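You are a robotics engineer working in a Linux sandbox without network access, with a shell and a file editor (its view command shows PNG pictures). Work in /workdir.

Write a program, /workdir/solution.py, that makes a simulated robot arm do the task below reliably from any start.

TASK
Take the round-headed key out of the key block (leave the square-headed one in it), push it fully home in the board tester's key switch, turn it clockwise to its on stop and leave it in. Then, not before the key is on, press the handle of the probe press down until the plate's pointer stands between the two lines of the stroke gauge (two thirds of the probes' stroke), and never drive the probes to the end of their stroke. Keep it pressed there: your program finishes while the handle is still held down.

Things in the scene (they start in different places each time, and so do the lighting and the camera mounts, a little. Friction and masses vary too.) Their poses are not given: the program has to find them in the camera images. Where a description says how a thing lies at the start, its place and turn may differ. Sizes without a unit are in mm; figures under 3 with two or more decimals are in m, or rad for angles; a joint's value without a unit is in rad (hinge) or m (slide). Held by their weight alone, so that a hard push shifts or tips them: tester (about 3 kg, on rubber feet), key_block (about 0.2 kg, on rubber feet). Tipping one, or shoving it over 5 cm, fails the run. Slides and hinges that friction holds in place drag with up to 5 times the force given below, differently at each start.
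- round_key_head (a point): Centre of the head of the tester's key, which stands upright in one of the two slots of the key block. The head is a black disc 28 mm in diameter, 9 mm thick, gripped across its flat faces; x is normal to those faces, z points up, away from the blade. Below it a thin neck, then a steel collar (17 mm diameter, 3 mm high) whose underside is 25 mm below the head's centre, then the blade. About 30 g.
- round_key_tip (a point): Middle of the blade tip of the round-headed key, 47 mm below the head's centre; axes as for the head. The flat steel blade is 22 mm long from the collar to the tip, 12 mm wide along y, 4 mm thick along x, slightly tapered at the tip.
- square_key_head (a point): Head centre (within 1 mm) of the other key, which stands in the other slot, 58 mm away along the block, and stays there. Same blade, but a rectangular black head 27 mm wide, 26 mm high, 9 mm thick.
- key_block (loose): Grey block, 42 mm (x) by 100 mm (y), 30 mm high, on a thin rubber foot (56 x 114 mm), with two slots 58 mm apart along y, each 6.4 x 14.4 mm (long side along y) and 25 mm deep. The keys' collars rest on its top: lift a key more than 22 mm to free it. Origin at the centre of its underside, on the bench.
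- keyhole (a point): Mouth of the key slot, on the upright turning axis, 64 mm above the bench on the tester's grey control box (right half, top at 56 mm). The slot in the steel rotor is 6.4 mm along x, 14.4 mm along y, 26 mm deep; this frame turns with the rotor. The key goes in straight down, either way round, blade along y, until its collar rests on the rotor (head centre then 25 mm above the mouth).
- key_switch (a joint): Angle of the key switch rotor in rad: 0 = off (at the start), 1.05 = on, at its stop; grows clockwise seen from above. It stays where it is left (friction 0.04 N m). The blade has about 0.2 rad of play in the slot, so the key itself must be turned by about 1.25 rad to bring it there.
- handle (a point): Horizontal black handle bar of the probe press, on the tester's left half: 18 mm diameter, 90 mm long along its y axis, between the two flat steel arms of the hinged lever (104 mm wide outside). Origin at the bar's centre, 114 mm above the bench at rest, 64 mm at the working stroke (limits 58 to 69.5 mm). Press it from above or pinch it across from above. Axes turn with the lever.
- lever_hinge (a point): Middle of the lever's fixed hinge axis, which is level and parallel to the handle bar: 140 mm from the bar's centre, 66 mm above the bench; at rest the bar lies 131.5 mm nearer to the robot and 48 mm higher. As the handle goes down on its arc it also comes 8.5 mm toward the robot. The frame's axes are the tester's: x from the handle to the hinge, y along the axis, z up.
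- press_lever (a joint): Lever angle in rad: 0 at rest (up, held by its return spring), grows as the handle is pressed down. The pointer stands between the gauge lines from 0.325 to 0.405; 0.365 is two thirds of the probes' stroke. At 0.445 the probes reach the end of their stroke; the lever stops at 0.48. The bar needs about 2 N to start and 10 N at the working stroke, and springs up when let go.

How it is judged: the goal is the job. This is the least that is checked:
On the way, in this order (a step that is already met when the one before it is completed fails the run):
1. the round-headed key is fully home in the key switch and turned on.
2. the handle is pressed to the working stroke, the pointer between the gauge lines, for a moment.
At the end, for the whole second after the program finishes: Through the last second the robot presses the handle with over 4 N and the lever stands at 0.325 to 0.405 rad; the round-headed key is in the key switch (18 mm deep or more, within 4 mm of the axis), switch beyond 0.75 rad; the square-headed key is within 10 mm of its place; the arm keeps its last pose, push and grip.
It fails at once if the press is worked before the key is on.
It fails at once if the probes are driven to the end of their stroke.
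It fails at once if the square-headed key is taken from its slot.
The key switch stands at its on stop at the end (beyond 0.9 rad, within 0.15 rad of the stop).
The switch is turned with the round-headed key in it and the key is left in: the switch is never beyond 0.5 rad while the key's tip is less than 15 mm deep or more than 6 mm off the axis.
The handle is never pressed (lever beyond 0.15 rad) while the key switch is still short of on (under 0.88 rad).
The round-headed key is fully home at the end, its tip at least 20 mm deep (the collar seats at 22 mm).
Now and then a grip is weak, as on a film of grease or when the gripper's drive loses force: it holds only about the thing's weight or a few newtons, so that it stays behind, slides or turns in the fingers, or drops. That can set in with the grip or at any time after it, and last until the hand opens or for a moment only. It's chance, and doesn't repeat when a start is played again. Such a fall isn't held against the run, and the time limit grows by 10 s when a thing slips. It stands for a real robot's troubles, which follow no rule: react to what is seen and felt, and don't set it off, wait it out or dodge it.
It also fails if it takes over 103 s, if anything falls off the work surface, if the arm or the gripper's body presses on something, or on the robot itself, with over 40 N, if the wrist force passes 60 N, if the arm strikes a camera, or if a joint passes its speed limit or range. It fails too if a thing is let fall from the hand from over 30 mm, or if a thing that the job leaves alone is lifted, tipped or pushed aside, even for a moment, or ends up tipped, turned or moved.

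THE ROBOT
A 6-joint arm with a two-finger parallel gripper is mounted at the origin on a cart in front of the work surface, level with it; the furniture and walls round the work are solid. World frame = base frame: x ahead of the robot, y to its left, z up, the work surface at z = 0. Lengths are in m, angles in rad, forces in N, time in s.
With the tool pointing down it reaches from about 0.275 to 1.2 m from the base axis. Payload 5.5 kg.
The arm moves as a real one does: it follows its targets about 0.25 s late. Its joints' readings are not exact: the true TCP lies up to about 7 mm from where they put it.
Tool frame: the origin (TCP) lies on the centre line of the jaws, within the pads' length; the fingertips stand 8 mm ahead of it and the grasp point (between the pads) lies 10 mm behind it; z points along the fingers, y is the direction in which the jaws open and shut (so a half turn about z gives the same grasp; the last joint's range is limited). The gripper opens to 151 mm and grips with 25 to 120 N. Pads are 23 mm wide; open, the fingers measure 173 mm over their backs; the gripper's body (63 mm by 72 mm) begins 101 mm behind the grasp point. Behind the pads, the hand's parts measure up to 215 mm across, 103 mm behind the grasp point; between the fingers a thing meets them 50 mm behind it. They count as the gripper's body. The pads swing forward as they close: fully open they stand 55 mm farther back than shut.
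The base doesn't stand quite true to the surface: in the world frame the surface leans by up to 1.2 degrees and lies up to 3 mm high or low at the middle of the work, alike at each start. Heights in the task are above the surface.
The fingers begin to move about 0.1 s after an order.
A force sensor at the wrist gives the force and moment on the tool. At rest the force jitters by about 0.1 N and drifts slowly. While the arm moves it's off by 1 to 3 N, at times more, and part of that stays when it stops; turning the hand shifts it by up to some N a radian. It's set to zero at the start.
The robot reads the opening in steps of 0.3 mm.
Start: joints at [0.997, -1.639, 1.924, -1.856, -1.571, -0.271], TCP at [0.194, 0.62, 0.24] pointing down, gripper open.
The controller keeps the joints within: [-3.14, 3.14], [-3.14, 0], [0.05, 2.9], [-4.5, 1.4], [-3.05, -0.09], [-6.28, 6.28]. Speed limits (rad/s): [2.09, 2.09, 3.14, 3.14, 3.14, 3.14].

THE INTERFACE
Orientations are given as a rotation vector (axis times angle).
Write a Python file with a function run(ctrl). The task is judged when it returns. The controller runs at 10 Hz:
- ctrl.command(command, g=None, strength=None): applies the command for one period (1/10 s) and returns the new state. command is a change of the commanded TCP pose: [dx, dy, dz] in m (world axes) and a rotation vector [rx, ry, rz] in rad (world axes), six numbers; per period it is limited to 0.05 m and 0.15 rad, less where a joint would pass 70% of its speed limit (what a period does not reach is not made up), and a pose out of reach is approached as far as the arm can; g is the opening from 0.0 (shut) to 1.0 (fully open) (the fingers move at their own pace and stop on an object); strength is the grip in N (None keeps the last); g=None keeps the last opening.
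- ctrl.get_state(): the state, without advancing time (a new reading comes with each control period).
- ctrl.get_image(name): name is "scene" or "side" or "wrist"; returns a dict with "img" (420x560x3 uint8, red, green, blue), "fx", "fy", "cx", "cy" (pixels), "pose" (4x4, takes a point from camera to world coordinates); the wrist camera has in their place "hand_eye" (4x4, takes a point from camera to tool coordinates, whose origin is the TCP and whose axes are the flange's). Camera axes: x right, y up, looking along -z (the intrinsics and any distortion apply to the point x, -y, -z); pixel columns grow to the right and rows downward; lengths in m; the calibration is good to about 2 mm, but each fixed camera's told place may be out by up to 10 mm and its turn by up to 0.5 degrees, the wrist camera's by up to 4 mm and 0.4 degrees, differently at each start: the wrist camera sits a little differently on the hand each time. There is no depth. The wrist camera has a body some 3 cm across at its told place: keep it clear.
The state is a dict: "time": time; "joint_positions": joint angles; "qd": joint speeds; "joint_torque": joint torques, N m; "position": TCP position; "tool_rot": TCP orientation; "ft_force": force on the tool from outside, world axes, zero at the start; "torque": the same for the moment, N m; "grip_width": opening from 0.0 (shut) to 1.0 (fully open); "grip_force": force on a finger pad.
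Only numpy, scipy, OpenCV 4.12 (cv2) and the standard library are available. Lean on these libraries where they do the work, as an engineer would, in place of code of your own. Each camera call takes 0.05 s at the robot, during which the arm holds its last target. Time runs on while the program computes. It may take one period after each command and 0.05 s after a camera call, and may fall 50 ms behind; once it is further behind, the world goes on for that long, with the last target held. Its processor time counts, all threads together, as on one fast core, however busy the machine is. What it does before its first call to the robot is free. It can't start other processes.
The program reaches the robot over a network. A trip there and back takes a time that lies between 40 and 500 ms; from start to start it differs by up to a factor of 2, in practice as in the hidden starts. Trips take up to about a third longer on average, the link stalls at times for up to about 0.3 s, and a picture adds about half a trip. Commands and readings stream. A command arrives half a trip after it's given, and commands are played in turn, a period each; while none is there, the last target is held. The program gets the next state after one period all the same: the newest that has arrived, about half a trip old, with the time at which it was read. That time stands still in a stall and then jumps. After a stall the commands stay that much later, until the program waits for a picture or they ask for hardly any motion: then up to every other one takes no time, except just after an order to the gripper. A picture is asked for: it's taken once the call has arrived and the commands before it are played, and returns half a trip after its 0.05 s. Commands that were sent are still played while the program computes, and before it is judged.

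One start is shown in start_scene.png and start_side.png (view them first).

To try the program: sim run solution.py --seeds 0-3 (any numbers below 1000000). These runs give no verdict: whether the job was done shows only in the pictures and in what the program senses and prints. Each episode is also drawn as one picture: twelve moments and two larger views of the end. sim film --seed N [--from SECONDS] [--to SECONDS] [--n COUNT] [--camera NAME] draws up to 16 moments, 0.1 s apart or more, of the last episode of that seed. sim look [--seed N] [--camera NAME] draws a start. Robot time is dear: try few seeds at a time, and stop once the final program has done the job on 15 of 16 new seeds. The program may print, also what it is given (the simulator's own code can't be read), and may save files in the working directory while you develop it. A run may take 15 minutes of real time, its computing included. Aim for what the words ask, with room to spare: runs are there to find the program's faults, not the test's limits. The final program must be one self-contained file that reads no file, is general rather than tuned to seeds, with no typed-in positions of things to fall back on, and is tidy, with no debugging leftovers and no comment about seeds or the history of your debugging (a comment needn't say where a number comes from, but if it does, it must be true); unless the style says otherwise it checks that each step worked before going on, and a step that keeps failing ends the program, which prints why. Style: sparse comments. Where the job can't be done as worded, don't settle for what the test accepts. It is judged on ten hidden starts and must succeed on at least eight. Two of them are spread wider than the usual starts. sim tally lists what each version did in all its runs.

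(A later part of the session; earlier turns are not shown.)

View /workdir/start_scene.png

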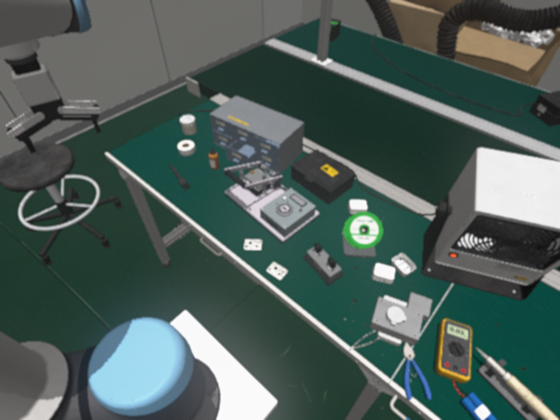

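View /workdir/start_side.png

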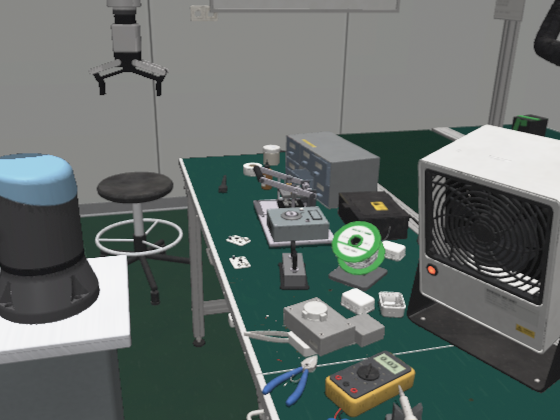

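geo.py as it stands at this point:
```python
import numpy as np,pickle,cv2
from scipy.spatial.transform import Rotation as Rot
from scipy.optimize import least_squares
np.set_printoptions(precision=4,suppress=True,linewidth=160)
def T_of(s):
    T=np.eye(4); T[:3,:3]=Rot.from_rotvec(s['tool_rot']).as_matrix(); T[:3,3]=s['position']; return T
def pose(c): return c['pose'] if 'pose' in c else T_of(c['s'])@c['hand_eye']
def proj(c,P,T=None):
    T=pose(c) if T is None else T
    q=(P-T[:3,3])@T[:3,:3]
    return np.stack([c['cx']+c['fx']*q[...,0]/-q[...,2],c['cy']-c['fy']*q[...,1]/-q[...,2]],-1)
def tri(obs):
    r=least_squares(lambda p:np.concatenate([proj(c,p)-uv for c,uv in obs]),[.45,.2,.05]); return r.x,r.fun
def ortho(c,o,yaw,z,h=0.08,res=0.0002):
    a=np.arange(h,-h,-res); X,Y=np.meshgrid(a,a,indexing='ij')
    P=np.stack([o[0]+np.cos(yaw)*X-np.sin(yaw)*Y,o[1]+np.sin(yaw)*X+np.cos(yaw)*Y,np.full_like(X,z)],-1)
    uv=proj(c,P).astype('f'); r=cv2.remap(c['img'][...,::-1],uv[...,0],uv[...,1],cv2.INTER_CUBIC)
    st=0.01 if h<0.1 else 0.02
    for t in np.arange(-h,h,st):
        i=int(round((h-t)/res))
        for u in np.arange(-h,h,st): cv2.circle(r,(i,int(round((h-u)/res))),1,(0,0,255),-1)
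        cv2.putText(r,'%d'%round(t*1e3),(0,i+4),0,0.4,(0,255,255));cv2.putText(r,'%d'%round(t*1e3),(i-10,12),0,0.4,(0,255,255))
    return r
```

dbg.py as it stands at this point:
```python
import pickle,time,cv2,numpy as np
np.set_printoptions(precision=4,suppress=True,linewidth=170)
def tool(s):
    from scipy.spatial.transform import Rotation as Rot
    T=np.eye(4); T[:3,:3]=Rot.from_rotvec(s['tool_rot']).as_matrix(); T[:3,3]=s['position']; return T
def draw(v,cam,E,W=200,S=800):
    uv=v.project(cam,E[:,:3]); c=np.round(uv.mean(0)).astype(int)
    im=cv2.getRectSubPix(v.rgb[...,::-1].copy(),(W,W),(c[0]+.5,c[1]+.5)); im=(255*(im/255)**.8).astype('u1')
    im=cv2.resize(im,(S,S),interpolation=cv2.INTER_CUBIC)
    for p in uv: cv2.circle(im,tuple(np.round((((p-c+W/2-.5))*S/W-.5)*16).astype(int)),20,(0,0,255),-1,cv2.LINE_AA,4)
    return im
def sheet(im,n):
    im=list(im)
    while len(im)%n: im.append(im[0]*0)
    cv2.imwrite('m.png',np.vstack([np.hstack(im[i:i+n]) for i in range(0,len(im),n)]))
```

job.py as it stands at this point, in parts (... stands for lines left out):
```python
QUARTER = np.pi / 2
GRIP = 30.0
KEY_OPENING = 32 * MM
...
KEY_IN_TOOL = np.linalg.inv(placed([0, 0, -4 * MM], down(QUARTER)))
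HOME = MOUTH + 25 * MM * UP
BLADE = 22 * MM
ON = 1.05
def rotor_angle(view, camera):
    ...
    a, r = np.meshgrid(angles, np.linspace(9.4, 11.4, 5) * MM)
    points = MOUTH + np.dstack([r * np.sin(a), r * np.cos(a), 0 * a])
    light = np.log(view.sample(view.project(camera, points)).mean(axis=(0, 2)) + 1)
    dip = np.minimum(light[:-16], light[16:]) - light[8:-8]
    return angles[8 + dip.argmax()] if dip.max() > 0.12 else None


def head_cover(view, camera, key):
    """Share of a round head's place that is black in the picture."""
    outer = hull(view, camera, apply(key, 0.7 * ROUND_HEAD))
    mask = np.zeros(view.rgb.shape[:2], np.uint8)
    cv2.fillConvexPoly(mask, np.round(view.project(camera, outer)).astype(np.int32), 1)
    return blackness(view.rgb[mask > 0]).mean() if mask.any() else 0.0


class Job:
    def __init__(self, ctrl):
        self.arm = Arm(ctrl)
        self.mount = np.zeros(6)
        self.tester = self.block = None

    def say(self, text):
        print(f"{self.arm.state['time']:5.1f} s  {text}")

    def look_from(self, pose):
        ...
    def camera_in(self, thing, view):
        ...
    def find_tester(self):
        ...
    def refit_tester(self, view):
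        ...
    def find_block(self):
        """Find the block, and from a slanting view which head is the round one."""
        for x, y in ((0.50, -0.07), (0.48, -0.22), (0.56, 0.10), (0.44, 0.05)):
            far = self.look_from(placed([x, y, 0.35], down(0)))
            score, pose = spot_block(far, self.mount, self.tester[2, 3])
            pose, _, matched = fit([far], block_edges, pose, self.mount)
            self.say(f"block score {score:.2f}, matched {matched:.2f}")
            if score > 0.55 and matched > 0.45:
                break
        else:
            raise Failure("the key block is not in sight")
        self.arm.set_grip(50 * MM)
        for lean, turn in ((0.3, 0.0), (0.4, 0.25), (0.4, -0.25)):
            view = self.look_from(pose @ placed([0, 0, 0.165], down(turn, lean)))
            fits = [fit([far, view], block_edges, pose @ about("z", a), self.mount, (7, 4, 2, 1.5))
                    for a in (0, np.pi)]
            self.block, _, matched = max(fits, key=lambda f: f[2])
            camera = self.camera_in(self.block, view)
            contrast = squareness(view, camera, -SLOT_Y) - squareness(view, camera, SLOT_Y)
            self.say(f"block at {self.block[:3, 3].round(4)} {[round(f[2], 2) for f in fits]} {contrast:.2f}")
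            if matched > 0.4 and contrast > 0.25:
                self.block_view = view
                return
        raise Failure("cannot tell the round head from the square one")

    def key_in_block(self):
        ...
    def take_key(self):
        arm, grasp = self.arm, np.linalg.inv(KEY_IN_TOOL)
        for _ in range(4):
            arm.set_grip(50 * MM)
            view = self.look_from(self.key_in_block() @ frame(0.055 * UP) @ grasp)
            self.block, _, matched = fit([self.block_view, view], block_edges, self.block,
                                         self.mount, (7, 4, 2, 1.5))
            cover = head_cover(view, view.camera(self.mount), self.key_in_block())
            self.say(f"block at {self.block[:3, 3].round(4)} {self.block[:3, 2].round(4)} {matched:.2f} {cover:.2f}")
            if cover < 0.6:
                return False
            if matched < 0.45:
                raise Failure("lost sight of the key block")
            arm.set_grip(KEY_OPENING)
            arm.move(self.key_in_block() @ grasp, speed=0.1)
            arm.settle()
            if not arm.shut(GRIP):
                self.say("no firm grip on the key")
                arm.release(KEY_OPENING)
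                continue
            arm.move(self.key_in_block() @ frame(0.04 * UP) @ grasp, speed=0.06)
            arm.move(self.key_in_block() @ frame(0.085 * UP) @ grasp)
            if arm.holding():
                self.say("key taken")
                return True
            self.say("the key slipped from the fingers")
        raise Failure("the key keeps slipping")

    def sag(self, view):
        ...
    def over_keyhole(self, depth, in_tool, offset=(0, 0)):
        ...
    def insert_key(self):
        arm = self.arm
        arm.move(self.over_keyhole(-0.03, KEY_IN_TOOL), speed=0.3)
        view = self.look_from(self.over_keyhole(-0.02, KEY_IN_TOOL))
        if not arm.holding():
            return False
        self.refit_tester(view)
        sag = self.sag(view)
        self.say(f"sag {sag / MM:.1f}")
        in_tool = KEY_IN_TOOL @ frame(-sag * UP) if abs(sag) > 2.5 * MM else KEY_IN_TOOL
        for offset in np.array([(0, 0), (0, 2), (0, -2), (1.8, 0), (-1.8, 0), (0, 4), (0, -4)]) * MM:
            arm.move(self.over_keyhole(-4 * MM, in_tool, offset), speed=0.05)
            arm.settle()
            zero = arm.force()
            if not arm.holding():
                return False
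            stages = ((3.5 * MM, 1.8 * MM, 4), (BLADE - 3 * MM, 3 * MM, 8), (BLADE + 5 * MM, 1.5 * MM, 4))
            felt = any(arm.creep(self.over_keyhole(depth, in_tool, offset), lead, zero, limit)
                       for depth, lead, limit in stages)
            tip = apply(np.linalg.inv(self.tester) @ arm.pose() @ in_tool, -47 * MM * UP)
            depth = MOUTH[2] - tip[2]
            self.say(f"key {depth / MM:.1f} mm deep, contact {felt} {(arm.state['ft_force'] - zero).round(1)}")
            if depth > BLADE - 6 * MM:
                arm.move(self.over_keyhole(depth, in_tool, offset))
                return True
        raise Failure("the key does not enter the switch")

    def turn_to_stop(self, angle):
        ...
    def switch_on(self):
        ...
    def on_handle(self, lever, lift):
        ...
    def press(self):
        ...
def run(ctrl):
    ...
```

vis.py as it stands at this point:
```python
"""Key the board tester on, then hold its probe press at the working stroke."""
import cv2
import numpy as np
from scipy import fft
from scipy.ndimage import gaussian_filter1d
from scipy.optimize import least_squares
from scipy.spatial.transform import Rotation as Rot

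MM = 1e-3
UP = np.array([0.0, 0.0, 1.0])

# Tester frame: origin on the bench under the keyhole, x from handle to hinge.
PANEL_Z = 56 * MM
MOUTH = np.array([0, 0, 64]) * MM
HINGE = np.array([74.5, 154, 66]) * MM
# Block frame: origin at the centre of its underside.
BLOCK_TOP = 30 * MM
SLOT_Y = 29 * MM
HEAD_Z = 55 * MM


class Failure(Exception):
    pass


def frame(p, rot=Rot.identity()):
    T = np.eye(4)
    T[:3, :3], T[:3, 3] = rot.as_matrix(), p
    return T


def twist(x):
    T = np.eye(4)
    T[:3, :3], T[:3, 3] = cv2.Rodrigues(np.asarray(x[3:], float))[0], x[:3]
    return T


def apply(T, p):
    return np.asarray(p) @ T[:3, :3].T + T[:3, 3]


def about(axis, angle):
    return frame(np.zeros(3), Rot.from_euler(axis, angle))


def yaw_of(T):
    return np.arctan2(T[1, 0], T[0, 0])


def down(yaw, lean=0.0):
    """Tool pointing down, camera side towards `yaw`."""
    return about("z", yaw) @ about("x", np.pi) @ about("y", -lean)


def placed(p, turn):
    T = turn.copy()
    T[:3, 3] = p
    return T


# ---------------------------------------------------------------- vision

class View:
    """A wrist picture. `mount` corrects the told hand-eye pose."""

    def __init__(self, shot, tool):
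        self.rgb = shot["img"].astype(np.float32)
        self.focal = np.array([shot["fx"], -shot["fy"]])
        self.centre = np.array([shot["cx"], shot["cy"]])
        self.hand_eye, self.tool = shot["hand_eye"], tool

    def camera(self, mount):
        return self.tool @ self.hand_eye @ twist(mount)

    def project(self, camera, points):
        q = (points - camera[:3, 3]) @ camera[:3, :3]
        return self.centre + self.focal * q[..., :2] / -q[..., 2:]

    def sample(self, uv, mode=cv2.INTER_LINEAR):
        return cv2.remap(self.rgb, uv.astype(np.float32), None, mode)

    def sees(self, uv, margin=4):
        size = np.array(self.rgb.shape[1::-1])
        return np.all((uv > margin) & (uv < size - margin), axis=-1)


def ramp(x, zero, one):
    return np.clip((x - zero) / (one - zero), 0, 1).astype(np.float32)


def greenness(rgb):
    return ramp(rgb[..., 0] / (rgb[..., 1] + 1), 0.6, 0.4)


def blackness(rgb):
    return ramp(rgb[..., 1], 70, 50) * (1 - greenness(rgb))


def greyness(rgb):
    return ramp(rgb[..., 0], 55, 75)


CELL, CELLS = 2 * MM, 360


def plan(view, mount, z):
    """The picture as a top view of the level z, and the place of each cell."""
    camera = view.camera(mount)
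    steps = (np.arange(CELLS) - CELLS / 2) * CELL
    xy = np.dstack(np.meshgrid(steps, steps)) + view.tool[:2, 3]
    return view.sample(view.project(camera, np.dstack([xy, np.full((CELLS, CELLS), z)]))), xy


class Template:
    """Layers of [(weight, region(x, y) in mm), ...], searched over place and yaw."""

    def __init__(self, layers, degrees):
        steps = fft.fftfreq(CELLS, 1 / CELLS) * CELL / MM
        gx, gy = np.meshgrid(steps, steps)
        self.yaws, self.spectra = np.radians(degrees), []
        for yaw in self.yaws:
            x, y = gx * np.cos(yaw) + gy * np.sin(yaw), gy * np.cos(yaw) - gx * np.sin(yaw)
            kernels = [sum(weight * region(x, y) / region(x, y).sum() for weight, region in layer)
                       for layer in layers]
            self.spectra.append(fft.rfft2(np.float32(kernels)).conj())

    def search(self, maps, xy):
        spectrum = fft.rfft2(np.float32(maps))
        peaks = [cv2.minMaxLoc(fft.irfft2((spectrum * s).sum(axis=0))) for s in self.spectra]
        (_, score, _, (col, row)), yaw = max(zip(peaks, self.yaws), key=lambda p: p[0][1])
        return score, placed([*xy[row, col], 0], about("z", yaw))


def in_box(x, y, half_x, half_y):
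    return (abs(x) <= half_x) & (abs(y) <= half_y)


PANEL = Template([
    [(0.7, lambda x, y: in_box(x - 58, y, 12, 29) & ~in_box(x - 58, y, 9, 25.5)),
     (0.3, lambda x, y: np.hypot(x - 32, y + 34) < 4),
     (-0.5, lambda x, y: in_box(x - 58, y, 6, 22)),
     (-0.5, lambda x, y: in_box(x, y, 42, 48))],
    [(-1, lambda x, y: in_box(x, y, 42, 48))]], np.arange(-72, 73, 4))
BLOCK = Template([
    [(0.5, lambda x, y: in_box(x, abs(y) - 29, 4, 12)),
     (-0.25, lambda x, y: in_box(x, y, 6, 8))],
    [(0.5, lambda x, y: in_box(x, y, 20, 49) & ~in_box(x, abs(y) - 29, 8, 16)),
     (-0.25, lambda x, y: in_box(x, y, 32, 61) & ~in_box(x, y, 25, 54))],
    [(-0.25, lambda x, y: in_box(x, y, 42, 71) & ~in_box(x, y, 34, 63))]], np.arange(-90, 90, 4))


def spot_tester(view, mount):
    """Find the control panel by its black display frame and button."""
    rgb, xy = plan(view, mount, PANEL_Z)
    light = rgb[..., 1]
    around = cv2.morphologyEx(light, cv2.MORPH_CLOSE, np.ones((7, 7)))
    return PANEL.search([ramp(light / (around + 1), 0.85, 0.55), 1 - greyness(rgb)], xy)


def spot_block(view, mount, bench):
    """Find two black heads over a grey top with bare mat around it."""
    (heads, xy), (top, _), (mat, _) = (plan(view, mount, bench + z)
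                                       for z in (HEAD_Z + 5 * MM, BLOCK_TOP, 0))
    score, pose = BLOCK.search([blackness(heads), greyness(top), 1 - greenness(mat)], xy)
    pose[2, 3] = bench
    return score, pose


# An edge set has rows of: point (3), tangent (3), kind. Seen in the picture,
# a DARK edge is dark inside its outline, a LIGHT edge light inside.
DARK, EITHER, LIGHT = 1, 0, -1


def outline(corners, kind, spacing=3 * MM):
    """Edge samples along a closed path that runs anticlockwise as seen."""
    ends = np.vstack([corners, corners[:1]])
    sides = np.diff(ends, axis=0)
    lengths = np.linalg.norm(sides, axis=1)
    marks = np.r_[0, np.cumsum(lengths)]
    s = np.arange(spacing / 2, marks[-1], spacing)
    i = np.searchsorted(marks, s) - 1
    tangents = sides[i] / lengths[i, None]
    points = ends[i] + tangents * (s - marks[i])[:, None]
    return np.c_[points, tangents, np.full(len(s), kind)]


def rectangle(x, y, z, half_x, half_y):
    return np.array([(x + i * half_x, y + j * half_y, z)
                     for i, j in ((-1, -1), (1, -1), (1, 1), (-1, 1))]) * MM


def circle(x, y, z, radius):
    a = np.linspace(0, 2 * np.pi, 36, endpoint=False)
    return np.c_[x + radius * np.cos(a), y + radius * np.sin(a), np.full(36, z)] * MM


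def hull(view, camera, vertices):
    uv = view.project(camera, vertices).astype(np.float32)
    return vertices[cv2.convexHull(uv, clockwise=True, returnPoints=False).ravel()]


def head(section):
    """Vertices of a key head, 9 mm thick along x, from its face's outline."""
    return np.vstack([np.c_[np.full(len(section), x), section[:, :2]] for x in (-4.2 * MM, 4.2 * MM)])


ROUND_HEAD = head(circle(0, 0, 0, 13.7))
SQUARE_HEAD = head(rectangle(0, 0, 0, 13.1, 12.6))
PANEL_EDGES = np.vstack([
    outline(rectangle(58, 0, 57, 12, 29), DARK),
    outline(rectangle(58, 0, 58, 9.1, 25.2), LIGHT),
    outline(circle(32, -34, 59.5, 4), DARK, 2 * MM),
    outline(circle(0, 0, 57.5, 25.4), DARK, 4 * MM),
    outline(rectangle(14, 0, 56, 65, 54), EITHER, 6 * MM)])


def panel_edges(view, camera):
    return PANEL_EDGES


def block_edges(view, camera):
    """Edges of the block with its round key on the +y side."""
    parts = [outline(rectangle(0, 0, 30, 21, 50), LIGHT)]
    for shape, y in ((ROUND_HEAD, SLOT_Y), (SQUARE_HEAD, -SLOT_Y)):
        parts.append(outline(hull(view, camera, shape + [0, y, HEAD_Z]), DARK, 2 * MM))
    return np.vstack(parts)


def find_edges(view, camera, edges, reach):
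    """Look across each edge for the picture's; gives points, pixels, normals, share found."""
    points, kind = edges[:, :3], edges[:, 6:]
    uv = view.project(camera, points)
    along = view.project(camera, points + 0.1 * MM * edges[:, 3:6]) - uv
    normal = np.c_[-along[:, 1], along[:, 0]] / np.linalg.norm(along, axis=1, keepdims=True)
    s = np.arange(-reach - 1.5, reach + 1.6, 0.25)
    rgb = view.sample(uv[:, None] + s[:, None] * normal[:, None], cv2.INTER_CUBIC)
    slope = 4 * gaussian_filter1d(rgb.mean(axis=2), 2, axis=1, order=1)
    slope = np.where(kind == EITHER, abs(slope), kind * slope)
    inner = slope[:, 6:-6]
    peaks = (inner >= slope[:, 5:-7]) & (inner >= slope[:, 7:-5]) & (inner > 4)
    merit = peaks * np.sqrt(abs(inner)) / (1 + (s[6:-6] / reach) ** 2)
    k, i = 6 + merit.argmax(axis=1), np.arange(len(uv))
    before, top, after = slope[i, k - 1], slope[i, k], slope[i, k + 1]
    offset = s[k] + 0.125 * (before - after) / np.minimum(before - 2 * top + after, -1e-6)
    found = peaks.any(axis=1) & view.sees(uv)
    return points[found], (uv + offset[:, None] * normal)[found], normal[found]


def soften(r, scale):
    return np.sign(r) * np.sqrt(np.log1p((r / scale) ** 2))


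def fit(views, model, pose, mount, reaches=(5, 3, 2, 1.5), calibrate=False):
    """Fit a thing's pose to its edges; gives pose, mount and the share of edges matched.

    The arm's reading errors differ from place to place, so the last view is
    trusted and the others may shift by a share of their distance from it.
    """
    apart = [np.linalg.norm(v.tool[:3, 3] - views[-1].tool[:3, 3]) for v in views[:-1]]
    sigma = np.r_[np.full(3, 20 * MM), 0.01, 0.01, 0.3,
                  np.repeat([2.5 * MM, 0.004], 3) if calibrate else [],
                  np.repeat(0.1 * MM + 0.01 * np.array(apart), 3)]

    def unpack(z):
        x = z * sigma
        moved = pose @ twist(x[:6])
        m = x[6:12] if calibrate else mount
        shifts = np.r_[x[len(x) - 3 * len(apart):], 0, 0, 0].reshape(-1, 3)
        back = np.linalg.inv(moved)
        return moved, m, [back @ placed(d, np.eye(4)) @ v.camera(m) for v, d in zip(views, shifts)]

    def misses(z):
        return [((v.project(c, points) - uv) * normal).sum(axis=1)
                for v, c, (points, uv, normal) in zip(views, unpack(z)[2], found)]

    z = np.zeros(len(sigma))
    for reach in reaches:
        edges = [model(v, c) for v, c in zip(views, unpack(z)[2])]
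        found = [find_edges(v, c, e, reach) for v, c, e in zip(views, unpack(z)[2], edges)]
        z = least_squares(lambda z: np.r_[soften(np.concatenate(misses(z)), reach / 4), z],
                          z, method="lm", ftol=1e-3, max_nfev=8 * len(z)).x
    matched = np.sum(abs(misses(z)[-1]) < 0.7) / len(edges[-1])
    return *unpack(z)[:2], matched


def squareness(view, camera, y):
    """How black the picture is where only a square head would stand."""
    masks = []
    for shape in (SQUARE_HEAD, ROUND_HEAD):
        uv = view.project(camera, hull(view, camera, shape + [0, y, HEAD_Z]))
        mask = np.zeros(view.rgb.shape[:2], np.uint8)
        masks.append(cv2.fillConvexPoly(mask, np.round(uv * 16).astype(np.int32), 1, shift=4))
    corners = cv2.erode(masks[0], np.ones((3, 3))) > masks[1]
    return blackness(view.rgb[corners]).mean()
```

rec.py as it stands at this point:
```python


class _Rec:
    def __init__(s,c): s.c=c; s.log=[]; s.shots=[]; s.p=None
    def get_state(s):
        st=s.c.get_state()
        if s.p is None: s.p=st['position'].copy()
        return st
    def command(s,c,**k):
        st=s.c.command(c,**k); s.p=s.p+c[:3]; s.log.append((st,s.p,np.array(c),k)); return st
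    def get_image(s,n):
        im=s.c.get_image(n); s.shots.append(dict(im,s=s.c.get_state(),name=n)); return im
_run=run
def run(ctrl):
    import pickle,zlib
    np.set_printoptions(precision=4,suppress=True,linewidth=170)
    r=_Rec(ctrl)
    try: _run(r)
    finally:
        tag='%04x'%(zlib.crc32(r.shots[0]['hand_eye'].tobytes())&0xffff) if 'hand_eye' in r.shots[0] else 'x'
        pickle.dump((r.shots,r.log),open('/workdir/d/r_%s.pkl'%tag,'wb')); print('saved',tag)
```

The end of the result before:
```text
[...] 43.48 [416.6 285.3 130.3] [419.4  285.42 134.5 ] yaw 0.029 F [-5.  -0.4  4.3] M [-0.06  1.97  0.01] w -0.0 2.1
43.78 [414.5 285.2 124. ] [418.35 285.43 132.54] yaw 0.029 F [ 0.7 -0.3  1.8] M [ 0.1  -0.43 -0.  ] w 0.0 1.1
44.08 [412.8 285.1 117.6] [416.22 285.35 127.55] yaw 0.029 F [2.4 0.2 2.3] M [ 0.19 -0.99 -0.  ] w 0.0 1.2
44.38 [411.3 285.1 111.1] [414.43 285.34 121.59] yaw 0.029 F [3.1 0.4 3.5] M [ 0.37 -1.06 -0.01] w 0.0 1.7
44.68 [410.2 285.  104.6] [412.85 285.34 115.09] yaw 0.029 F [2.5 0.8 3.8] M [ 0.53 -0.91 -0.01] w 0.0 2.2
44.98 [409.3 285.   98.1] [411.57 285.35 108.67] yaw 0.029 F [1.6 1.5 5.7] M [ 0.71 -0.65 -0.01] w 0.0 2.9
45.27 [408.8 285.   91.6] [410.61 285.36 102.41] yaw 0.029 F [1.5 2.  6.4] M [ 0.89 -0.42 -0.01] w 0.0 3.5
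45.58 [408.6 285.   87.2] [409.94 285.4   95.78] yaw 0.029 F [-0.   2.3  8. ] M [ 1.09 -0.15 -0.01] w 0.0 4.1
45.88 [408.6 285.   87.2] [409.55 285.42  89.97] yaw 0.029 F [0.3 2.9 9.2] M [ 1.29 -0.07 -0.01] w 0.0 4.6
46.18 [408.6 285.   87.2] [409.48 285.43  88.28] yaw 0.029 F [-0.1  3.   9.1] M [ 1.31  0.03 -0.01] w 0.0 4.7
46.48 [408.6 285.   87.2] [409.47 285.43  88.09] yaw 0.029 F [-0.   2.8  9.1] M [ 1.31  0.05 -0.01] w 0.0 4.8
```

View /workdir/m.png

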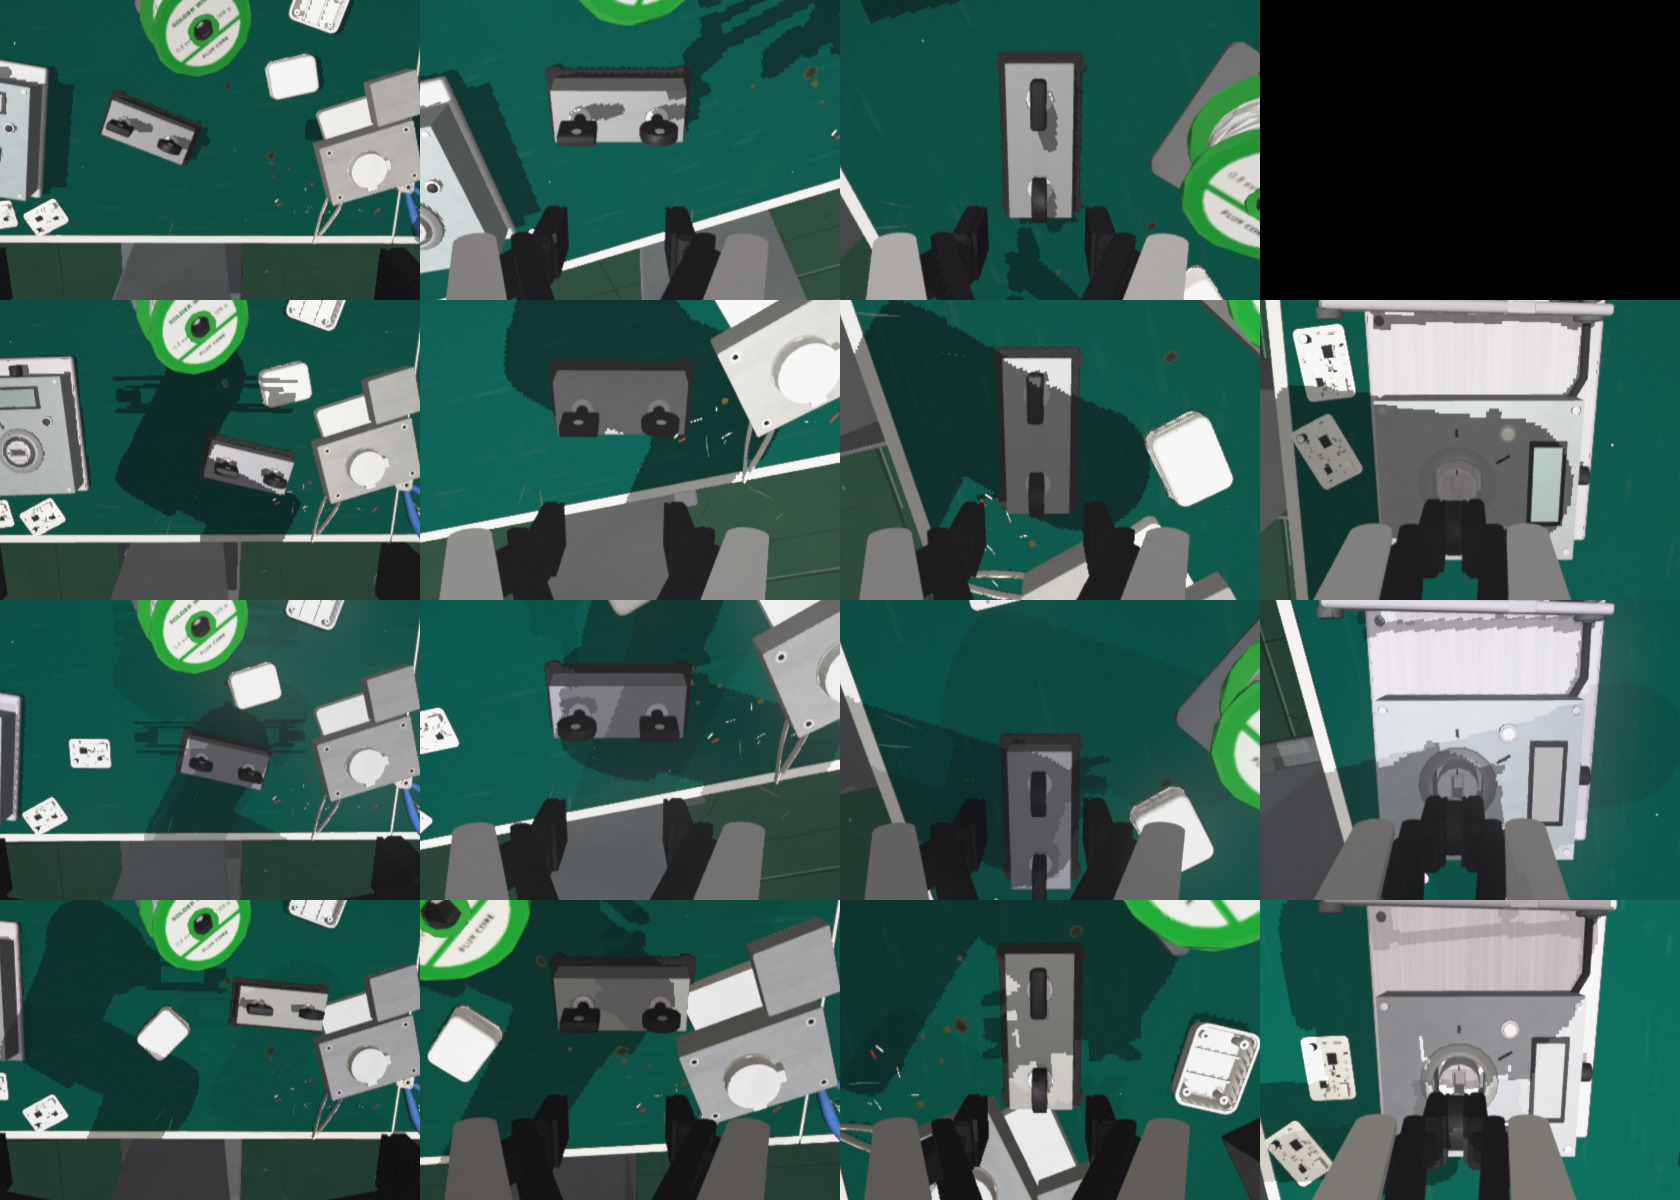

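```bash
cd /workdir; cat > a5.py <<'E'
from geo import *
o=pickle.load(open('d/p0.pkl','rb'))
a,b=o['scene'],o['side']
cv2.imwrite('m.png',np.hstack([cv2.resize(a['img'][170:370,280:480,::-1],(800,800),interpolation=cv2.INTER_CUBIC),cv2.resize(b['img'][180:380,240:440,::-1],(800,800),interpolation=cv2.INTER_CUBIC)]))
def green(c):
    im=c['img'].astype(int); m=((im[...,1]>110)&(im[...,1]>1.6*im[...,2])&(im[...,1]>1.6*im[...,0])).astype('u1'); return m
for t in ('0faf','8530','70cc','78ea','aa02'):
    sh=[c for c in pickle.load(open(f'd/r_{t}.pkl','rb'))[0]]
sh=pickle.load(open('d/p1.pkl','rb'))[0]
print(tri([(sh[3],np.array([421,218])),(sh[4],np.array([536,358]))]))
# visual hull of spool
g=np.mgrid[0.45:0.7:0.003,-0.15:0.1:0.003,0:0.2:0.003].reshape(3,-1).T; ok=np.ones(len(g),bool)
for c in (sh[0],sh[1],sh[3]):
    m=green(c); p=cv2.findNonZero(m)[:,0]; md=np.median(p,0); p=p[np.linalg.norm(p-md,axis=1)<80]
    mk=cv2.fillConvexPoly(m*0,cv2.convexHull(p),1); uv=np.clip(proj(c,g).round().astype(int),0,[559,419]); ok&=mk[uv[:,1],uv[:,0]]>0
h=g[ok]; print(h.min(0),h.max(0))
for z in (0.06,0.08,0.09,0.1,0.11,0.12): 
    k=h[h[:,2]>z]
    if len(k): print(z,k.min(0),k.max(0))
E
python3 a5.py
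```

View /workdir/m.png

```text
(array([ 0.6078, -0.0717,  0.0956]), array([ 0.6619, -0.5349, -0.4743,  0.3832]))
[ 0.558 -0.117  0.   ] [ 0.681 -0.009  0.135]
0.06 [ 0.558 -0.117  0.063] [ 0.675 -0.009  0.135]
0.08 [ 0.558 -0.117  0.081] [ 0.669 -0.009  0.135]
0.09 [ 0.558 -0.114  0.093] [ 0.663 -0.015  0.135]
0.1 [ 0.558 -0.108  0.102] [ 0.654 -0.018  0.135]
0.11 [ 0.558 -0.105  0.111] [ 0.645 -0.027  0.135]
0.12 [ 0.567 -0.099  0.123] [ 0.63  -0.054  0.135]
```

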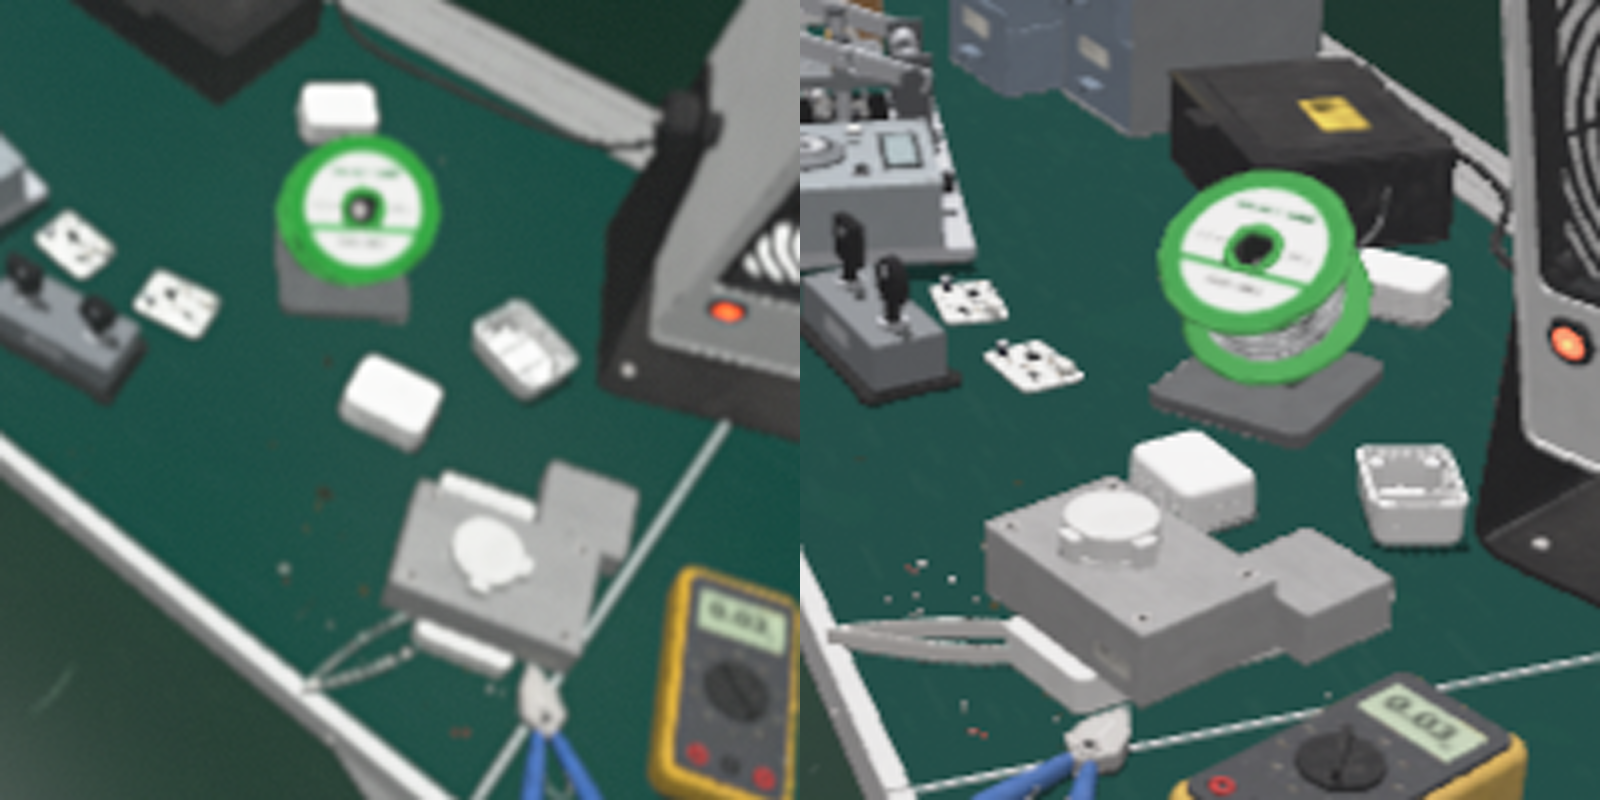

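```bash
cd /workdir; python3 - <<'E'
s=open('job.py').read()
a=s.index('def head_cover'); b=s.index('class Job')
s=s[:a]+'''def head_cover(view, camera, key):
    """Share of a round head's place that is darker than what lies around it."""
    shape = silhouette(view, camera, apply(key, ROUND_HEAD))
    inner = cv2.erode(shape, np.ones((5, 5))) > 0
    around = cv2.dilate(shape, np.ones((15, 15))) > cv2.dilate(shape, np.ones((5, 5)))
    if not inner.any():
        return 0.0
    light = view.rgb[..., 1]
    return np.mean(light[inner] < min(90, 0.8 * np.median(light[around])))


'''+s[b:]
s=s.replace('''            arm.move(self.key_in_block() @ frame(0.085 * UP) @ grasp)
''','''            arm.move(self.key_in_block() @ frame((CARRY_Z - HEAD_Z) * UP) @ grasp, speed=0.2)
''').replace('''        arm.move(self.over_keyhole(-0.03, KEY_IN_TOOL), speed=0.3)
''','''        arm.move(self.over_keyhole(HOME[2] + BLADE - CARRY_Z, KEY_IN_TOOL), speed=0.3)
''').replace("ON = 1.05\n","ON = 1.05\nCARRY_Z = 0.18\n")
s=s.replace("{[round(f[2], 2) for f in fits]}","{np.round([f[2] for f in fits], 2)}")
open('job.py','w').write(s)
s=open('vis.py').read()
a=s.index('def squareness')
s=s[:a]+'''def silhouette(view, camera, vertices):
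    uv = view.project(camera, hull(view, camera, vertices))
    mask = np.zeros(view.rgb.shape[:2], np.uint8)
    return cv2.fillConvexPoly(mask, np.round(uv * 16).astype(np.int32), 1, shift=4)


def squareness(view, camera, y):
    """How black the picture is where only a square head would stand."""
    square, disc = (silhouette(view, camera, shape + [0, y, HEAD_Z])
                    for shape in (SQUARE_HEAD, ROUND_HEAD))
    corners = cv2.erode(square, np.ones((3, 3))) > disc
    return blackness(view.rgb[corners]).sum() / max(corners.sum(), 1)
'''
s=s.replace("0.01, 0.01, 0.3","0.015, 0.015, 0.3")
open('vis.py','w').write(s)
E
cat vis.py arm.py job.py rec.py > x.py; time sim run x.py --seeds 6-13
```

```text
seed 6: ran (51.22 s, 0.57 s of it while the program computed)
  peaks (forces smoothed over 0.04 s; joint_speed as a share of its limit): {'wrist_N': 14.34, 'joint_speed': 0.45}
  printed:
      2.7 s  tester score 0.76, matched 0.99
      7.7 s  tester at [0.5007 0.1718 0.0099] [-0.0116 -0.0039  0.9999] [-0.0012 -0.0007 -0.0002  0.0025 -0.0015 -0.0008] 0.98
     10.1 s  block score 0.92, matched 0.75
     12.3 s  block at [0.4249 0.0342 0.0063] [0.53 0.72] 0.82
     15.3 s  block at [0.4244 0.0334 0.0076] [-0.0189 -0.0144  0.9997] 0.91 1.00
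     19.7 s  key taken
     22.2 s  refit [ 0.0003  0.0004 -0.0012] 0.80
     22.2 s  sag -1.0
     32.1 s  key 19.9 mm deep, contact True [-1.1  0.4  4.8]
     37.3 s  turned 1.50 rad, drag 0.14, torque 0.33 N m, [ 0.3 -2.1  0.4] 0.0070
     40.0 s  refit [-0.0003 -0.0001  0.0019] 0.88
     40.0 s  rotor at 1.0600000000000014, cover 0.99
     45.2 s  touch -2.0
     48.6 s  handle held down with 9.8 N [0.7 0.9 9.8]
    saved ab38
seed 7: ran (53.29 s, 0.52 s of it while the program computed)
  peaks (forces smoothed over 0.04 s; joint_speed as a share of its limit): {'wrist_N': 14.81, 'joint_speed': 0.39}
  printed:
      2.7 s  tester score 0.75, matched 0.98
      7.9 s  tester at [0.512  0.2175 0.0083] [-0.0137 -0.0065  0.9999] [ 0.0004 -0.0011 -0.0004  0.0051 -0.0013 -0.0005] 0.97
     10.4 s  block score 0.87, matched 0.83
     12.5 s  block at [ 0.4671 -0.1557  0.0008] [0.53 0.41] 0.81
     15.6 s  block at [ 0.4683 -0.1545  0.0033] [-0.0211 -0.0012  0.9998] 0.91 1.00
     20.0 s  key taken
     23.5 s  refit [ 0.0003  0.0003 -0.0007] 0.78
     23.5 s  sag -1.5
     34.4 s  key 21.3 mm deep, contact True [-1.   0.   4.2]
     39.5 s  turned 1.48 rad, drag 0.05, torque 0.25 N m, [ 0.5 -1.3  1.1] 0.0073
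     42.2 s  refit [-0.0001  0.0002  0.0015] 0.93
     42.2 s  rotor at 1.0600000000000014, cover 0.99
     47.4 s  touch -0.5
     50.6 s  handle held down with 9.9 N [ 0.5 -0.5  9.9]
    saved e03d
seed 8: ran (50.48 s, 0.64 s of it while the program computed)
  peaks (forces smoothed over 0.04 s; joint_speed as a share of its limit): {'wrist_N': 14.7, 'joint_speed': 0.44}
  printed:
      2.8 s  tester score 0.76, matched 0.98
      7.5 s  tester at [0.5117 0.2501 0.0087] [-0.0163 -0.0025  0.9999] [ 0.0006 -0.0011 -0.0004  0.0054  0.0001  0.0001] 0.97
     10.1 s  block score 0.90, matched 0.78
     12.1 s  block at [ 0.4411 -0.1191  0.0027] [0.52 0.74] 0.66
     15.0 s  block at [ 0.4413 -0.1192  0.0037] [-0.0217 -0.0094  0.9997] 0.88 1.00
     19.3 s  key taken
     22.9 s  refit [-0.      0.0002 -0.0011] 0.77
     22.9 s  sag -1.0
     32.4 s  key 20.1 mm deep, contact True [-1.  -0.5  5.1]
     37.8 s  turned 1.53 rad, drag 0.16, torque 0.36 N m, [-0.1  1.   0.8] 0.0073
     40.4 s  refit [-0.0002  0.0002  0.0016] 0.90
     40.4 s  rotor at 1.0600000000000014, cover 0.94
     44.9 s  touch 0.9
     48.1 s  handle held down with 9.5 N [-0.9  1.6  9.5]
    saved 768f
seed 9: ran (48.81 s, 0.47 s of it while the program computed)
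  peaks (forces smoothed over 0.04 s; joint_speed as a share of its limit): {'wrist_N': 14.43, 'joint_speed': 0.44}
  printed:
      2.6 s  tester score 0.72, matched 0.97
      7.4 s  tester at [0.4462 0.2519 0.0084] [-0.012  -0.0119  0.9999] [-0.0019 -0.0011 -0.0004 -0.0013 -0.0004 -0.0006] 0.98
      9.9 s  block score 0.66, matched 0.81
     12.0 s  block at [0.5528 0.0603 0.0071] [0.54 0.72] 0.68
     14.9 s  block at [0.5527 0.0593 0.0086] [-0.0203 -0.0157  0.9997] 0.91 1.00
     19.1 s  key taken
     21.8 s  refit [ 0.0006  0.     -0.0005] 0.79
     21.8 s  sag -0.5
     30.8 s  key 20.3 mm deep, contact True [-0.4 -0.2  5. ]
     35.8 s  turned 1.47 rad, drag 0.12, torque 0.30 N m, [-1.5  0.9  1.4] 0.0073
     38.3 s  refit [-0.0005  0.0001  0.0014] 0.88
     38.3 s  rotor at 1.0400000000000014, cover 0.91
     43.2 s  touch -1.5
     46.4 s  handle held down with 9.5 N [ 0.5 -0.4  9.5]
    saved d1c5
seed 10: ran (47.55 s, 0.5 s of it while the program computed)
  peaks (forces smoothed over 0.04 s; joint_speed as a share of its limit): {'wrist_N': 14.28, 'joint_speed': 0.4}
  printed:
      2.6 s  tester score 0.74, matched 1.00
      7.3 s  tester at [0.4614 0.2393 0.0051] [-0.0152 -0.0087  0.9998] [ 0.0016  0.0007  0.0002  0.0036 -0.0049 -0.0013] 0.96
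      9.7 s  block score 0.86, matched 0.92
     11.7 s  block at [ 0.425  -0.0245  0.0008] [0.59 0.41] 0.55
     14.6 s  block at [ 0.4265 -0.0244  0.002 ] [-0.0207 -0.0093  0.9997] 0.88 0.99
     19.0 s  key taken
     21.6 s  refit [ 0.0004  0.0001 -0.0006] 0.80
     21.6 s  sag -2.0
     30.5 s  key 20.5 mm deep, contact True [-0.5 -0.2  5.1]
     35.4 s  turned 1.45 rad, drag 0.05, torque 0.24 N m, [-0.8 -0.   1.6] 0.0075
     37.9 s  refit [-0.0004  0.0002  0.0013] 0.93
     37.9 s  rotor at 1.0600000000000014, cover 0.98
     42.1 s  touch 2.6
     45.2 s  handle held down with 9.5 N [ 0.1 -0.5  9.5]
    saved 62ed
seed 11: ran (50.46 s, 0.57 s of it while the program computed)
  peaks (forces smoothed over 0.04 s; joint_speed as a share of its limit): {'wrist_N': 17.14, 'joint_speed': 0.39}
  printed:
      2.6 s  tester score 0.81, matched 0.90
      7.5 s  tester at [0.4296 0.2449 0.0058] [-0.0119 -0.0098  0.9999] [-0.0019  0.0023  0.0007  0.0012  0.0007 -0.0004] 0.95
     10.0 s  block score 0.84, matched 0.92
     12.1 s  block at [ 0.4292 -0.0749  0.0014] [0.71 0.56] 0.79
     15.1 s  block at [ 0.4306 -0.0746  0.002 ] [-0.0238 -0.0028  0.9997] 0.93 1.00
     19.5 s  key taken
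     22.5 s  refit [-0.0001  0.0007  0.0004] 0.73
     22.5 s  sag -1.5
     32.6 s  key 22.3 mm deep, contact True [-1.2 -0.7  6.8]
     37.8 s  turned 1.50 rad, drag 0.14, torque 0.30 N m, [ 0.1 -0.2  1.1] 0.0073
     40.4 s  refit [ 0.0002 -0.0004 -0.0003] 0.91
     40.4 s  rotor at 1.0600000000000014, cover 0.95
     44.7 s  touch 2.3
     48.0 s  handle held down with 9.4 N [-0.3 -0.9  9.4]
    saved e801
seed 12: ran (51.62 s, 0.51 s of it while the program computed)
  peaks (forces smoothed over 0.04 s; joint_speed as a share of its limit): {'wrist_N': 16.42, 'joint_speed': 0.38}
  printed:
      2.7 s  tester score 0.71, matched 0.87
      7.6 s  tester at [0.4218 0.2918 0.0098] [-0.0147 -0.0076  0.9999] [-0.0003 -0.002  -0.0007  0.0003 -0.0039 -0.0014] 0.92
     10.3 s  block score 0.89, matched 0.86
     12.5 s  block at [ 0.467  -0.1295  0.0046] [0.72 0.54] 0.79
     15.5 s  block at [ 0.4675 -0.1288  0.0061] [-0.0189 -0.0031  0.9998] 0.92 1.00
     19.8 s  key taken
     23.4 s  refit [ 0.0005 -0.0001 -0.0008] 0.79
     23.4 s  sag -1.0
     33.2 s  key 20.5 mm deep, contact True [-1.4 -0.8  5.4]
     38.3 s  turned 1.47 rad, drag 0.09, torque 0.29 N m, [-0.8  1.5  0.8] 0.0070
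     40.8 s  refit [-0.0006  0.0001  0.0015] 0.90
     40.8 s  rotor at 1.0400000000000014, cover 0.95
     45.9 s  touch -1.7
     49.1 s  handle held down with 10.4 N [ 0.5  0.1 10.4]
    saved 7eaf
seed 13: ran (51.63 s, 0.51 s of it while the program computed)
  peaks (forces smoothed over 0.04 s; joint_speed as a share of its limit): {'wrist_N': 14.56, 'joint_speed': 0.4}
  printed:
      2.7 s  tester score 0.67, matched 0.94
      7.7 s  tester at [0.4838 0.2425 0.0092] [-0.0187 -0.0074  0.9998] [-0.003  -0.0012 -0.0004 -0.0002 -0.0009 -0.001 ] 0.97
     10.3 s  block score 0.95, matched 0.95
     12.5 s  block at [0.5211 0.0442 0.0072] [0.65 0.52] 0.91
     15.6 s  block at [0.5204 0.044  0.008 ] [-0.0272 -0.0115  0.9996] 0.89 1.00
     20.1 s  key taken
     22.6 s  refit [ 0.      0.0002 -0.001 ] 0.77
     22.6 s  sag -1.5
     32.9 s  key 20.1 mm deep, contact True [-0.  -0.3  4.9]
     38.0 s  turned 1.48 rad, drag 0.05, torque 0.23 N m, [0.6 1.5 0.4] 0.0073
     40.8 s  refit [-0.0004  0.0001  0.002 ] 0.88
     40.8 s  rotor at 1.0400000000000014, cover 0.97
     45.9 s  touch -1.6
     49.1 s  handle held down with 9.6 N [0.3 0.  9.6]
    saved 3a7b
seed 6 drawn, picture: /workdir/pics/film_15_6.png
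seed 7 drawn, picture: /workdir/pics/film_15_7.png
seed 8 drawn, picture: /workdir/pics/film_15_8.png
seed 9 drawn, picture: /workdir/pics/film_15_9.png
seed 10 drawn, picture: /workdir/pics/film_15_10.png
seed 11 drawn, picture: /workdir/pics/film_15_11.png
seed 12 drawn, picture: /workdir/pics/film_15_12.png
seed 13 drawn, picture: /workdir/pics/film_15_13.png
8 run

real	5m38.070s
user	0m0.033s
sys	0m0.016s
```

```bash
cd /workdir; cat > weak.py <<'E'
import pickle,sys,glob,numpy as np
for f in (['d/r_%s.pkl'%t for t in sys.argv[1:]] or sorted(glob.glob('d/r_*.pkl'))):
    sh,log=pickle.load(open(f,'rb'))
    ev=[];last=None;on=False
    for s,p,c,k in log:
        if 'g' in k: on=k['g']==0 and k['strength']<50
        if on:
            v=(round(s['grip_force']/6),round(s['grip_width']*151/3))
            if v!=last and s['grip_width']*151<29: ev.append('%.1f:%.0fN/%.1f'%(s['time'],s['grip_force'],s['grip_width']*151))
            last=v
    print(f,' '.join(ev))
E
python3 weak.py
cat > a6.py <<'E'
from vis import *; from dbg import *
import glob,vis
from scipy.optimize import least_squares
names='lx ly lz lhx lhy ix iz ihx ihy bx by bz br rz rr tx ty thx thy f'.split()
d0=np.array([58,0,57,12,29,58,58,9.1,25.2,32,-34,59.5,4,57.5,25.4,14,0,65,54,0.])
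def parts(d):
    return [(rectangle(d[0],d[1],d[2],d[3],d[4]),DARK,3),(rectangle(d[5],d[1],d[6],d[7],d[8]),LIGHT,3),(circle(*d[9:13]),DARK,2),(circle(0,0,d[13],d[14]),DARK,4),(rectangle(d[15],d[16],56,d[17],d[18]),EITHER,6)]
# barycentric copy of the sampling so that points move with the dimensions
W=[]
for c,k,sp in parts(d0):
    ends=np.vstack([c,c[:1]]); L=np.linalg.norm(np.diff(ends,axis=0),axis=1); mk=np.r_[0,np.cumsum(L)]; s=np.arange(sp*MM/2,mk[-1],sp*MM); i=np.searchsorted(mk,s)-1; t=(s-mk[i])/L[i]
    w=np.zeros((len(s),len(c))); w[np.arange(len(s)),i]=1-t; w[np.arange(len(s)),(i+1)%len(c)]=t; W.append(w)
def pts(d): return np.vstack([w@p[0] for w,p in zip(W,parts(d))])
P0=pts(d0); assert np.allclose(P0,PANEL_EDGES[:,:3])
H=np.zeros((20,20)); g=np.zeros(20)
for f in sorted(glob.glob('d/r_*.pkl')):
    sh=pickle.load(open(f,'rb'))[0]
    if len(sh)!=9: continue
    V=[View(sh[i],tool(sh[i]['s'])) for i in (0,1,2,7)]; m=np.zeros(6)
    T=fit(V[:1],panel_edges,spot_tester(V[0],m)[1],m)[0]; T=fit(V[:2],panel_edges,T,m)[0]
    T,m,q=fit([V[0],V[1],V[3],V[2]],panel_edges,T,m,(10,6,3,2,1.5),True)
    F=[]
    for v in V:
        Tv=fit([v],panel_edges,T,m,(4,2,1.5))[0]
        p,uv,n=find_edges(v,np.linalg.inv(Tv)@v.camera(m),PANEL_EDGES,1.5)
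        F.append(([np.argmin(np.linalg.norm(P0-x,axis=1)) for x in p],uv,n))
    f0=V[0].focal.copy()
    def res(x):
        d=d0+x[:20]; P=pts(d); r=[]
        for j,(v,(i,uv,n)) in enumerate(zip(V,F)):
            v.focal=f0*(1+d[19]/100)
            c=np.linalg.inv(T@twist(x[20:26]*[1e-3,1e-3,1e-3,.01,.01,.01]))@v.tool@twist(x[32+6*j:38+6*j]*np.repeat([1e-3,.002],3)*(0.5 if j==0 else .15))@v.hand_eye@twist(x[26:32]*np.repeat([.0025,.004],3))
            r.append(soften(((v.project(c,P[i])-uv)*n).sum(1),.3))
        return np.r_[np.concatenate(r),x[26:],x[:20]/3]
    x0=np.zeros(56); x0[26:32]=m/np.repeat([.0025,.004],3)
    r=least_squares(res,x0,method='lm'); C=np.linalg.inv(r.jac.T@r.jac)[:20,:20]; I=np.linalg.inv(C)
    H+=I; g+=I@r.x[:20]; print(f,r.x[:20].round(1),(T@twist(r.x[20:26]*[1e-3,1e-3,1e-3,.01,.01,.01]))[:2,2])
print(dict(zip(names,(d0+np.linalg.solve(H,g)).round(2).tolist())),np.sqrt(np.diag(np.linalg.inv(H))).round(2))
E
python3 a6.py
```

```text
d/r_0faf.pkl 
d/r_3a7b.pkl 18.0:0N/12.3 18.1:30N/7.3
d/r_62ed.pkl 16.8:0N/26.8 16.9:0N/12.3 17.0:30N/7.5
d/r_70cc.pkl 16.9:0N/28.2 17.1:0N/10.9 17.2:30N/7.5
d/r_768f.pkl 17.2:0N/15.1 17.3:30N/7.3
d/r_78ea.pkl 16.3:0N/15.1 16.4:30N/7.5
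d/r_7eaf.pkl 17.7:0N/21.8 17.8:26N/7.3 17.9:30N/7.3
d/r_8530.pkl 16.1:0N/20.4 16.2:30N/7.3 17.7:16N/8.1 17.9:15N/8.1 29.0:15N/8.1 29.1:15N/8.1 36.2:15N/8.4 36.8:15N/8.7
d/r_aa02.pkl 18.1:0N/23.7 18.2:18N/7.8 18.3:40N/6.7 18.5:6N/8.7 18.6:2N/8.9 19.0:41N/6.4
d/r_ab38.pkl 17.6:0N/21.8 17.7:26N/7.3 17.8:30N/7.0
d/r_d1c5.pkl 17.0:0N/15.1 17.1:30N/7.3
d/r_e03d.pkl 17.9:0N/15.1 18.0:30N/7.3
d/r_e801.pkl 17.4:0N/19.0 17.5:30N/7.5 18.2:30N/7.3
d/r_3a7b.pkl [ 0.3 -0.  -0.7  0.1  0.3  0.3 -0.5  0.1  0.1  0.2 -0.2 -0.3  0.1 -0.3  0.2  0.2 -0.   0.3  0.4 -0.6] [-0.0127 -0.0098]
d/r_62ed.pkl [ 0.1 -0.  -0.7 -0.   0.1  0.  -0.2  0.1  0.   0.1 -0.  -0.1 -0.  -0.2  0.2  0.1 -0.  -0.   0.1  0.2] [-0.0131 -0.0134]
d/r_768f.pkl [ 0.4 -0.  -1.   0.2  0.3  0.4 -0.4  0.1  0.1  0.2 -0.4 -0.5  0.  -0.1  0.4  0.1 -0.   0.4  0.4 -0.6] [-0.013  -0.0054]
d/r_78ea.pkl [ 0.9 -0.  -0.7  0.2  0.5  0.9 -0.2  0.1  0.3  0.5 -0.6 -0.5 -0.  -0.1  0.6  0.2 -0.   0.9  0.9 -1.1] [-0.0124 -0.0067]
d/r_7eaf.pkl [ 0.7 -0.1  0.2  0.1  0.3  0.7  0.4  0.1  0.2  0.4 -0.5 -0.1  0.   0.1  0.3  0.4 -0.1  0.9  0.8 -1.3] [-0.0059 -0.0097]
d/r_8530.pkl [ 0.5  0.  -0.5  0.1  0.3  0.4 -0.1  0.1  0.1  0.2 -0.3 -0.4  0.  -0.5  0.4  0.2 -0.   0.5  0.5 -0.8] [-0.012  -0.0033]
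d/r_ab38.pkl [ 0.4 -0.1 -0.8  0.1  0.2  0.4 -0.6  0.1  0.1  0.3 -0.3 -0.5  0.  -0.3  0.3  0.1 -0.   0.3  0.4 -0.2] [-0.0118 -0.0063]
d/r_d1c5.pkl [ 0.4 -0.1 -0.5  0.2  0.3  0.4 -0.3  0.   0.1  0.1 -0.3  0.   0.1  0.3  0.4  0.  -0.1  0.5  0.5 -0.4] [-0.0124 -0.0115]
d/r_e03d.pkl [ 0.2 -0.  -0.7  0.   0.1  0.1 -0.2  0.  -0.   0.1 -0.2 -0.3  0.1 -0.5  0.2  0.1  0.   0.1  0.2  0.1] [-0.0113 -0.0104]
d/r_e801.pkl [ 0.7 -0.  -0.1  0.   0.3  0.7 -0.3  0.2  0.2  0.4 -0.5 -0.1  0.   0.2  0.5  0.  -0.1  0.9  0.8 -0.4] [-0.02   -0.0112]
{'lx': 58.41, 'ly': -0.04, 'lz': 56.43, 'lhx': 12.1, 'lhy': 29.24, 'ix': 58.38, 'iz': 57.72, 'ihx': 9.2, 'ihy': 25.3, 'bx': 32.22, 'by': -34.3, 'bz': 59.21, 'br': 4.02, 'rz': 57.33, 'rr': 25.71, 'tx': 14.13, 'ty': -0.03, 'thx': 65.4, 'thy': 54.42, 'f': -0.44} [0.11 0.02 0.08 0.02 0.06 0.11 0.08 0.02 0.05 0.07 0.07 0.11 0.01 0.08 0.05 0.03 0.02 0.12 0.1  0.18]
```

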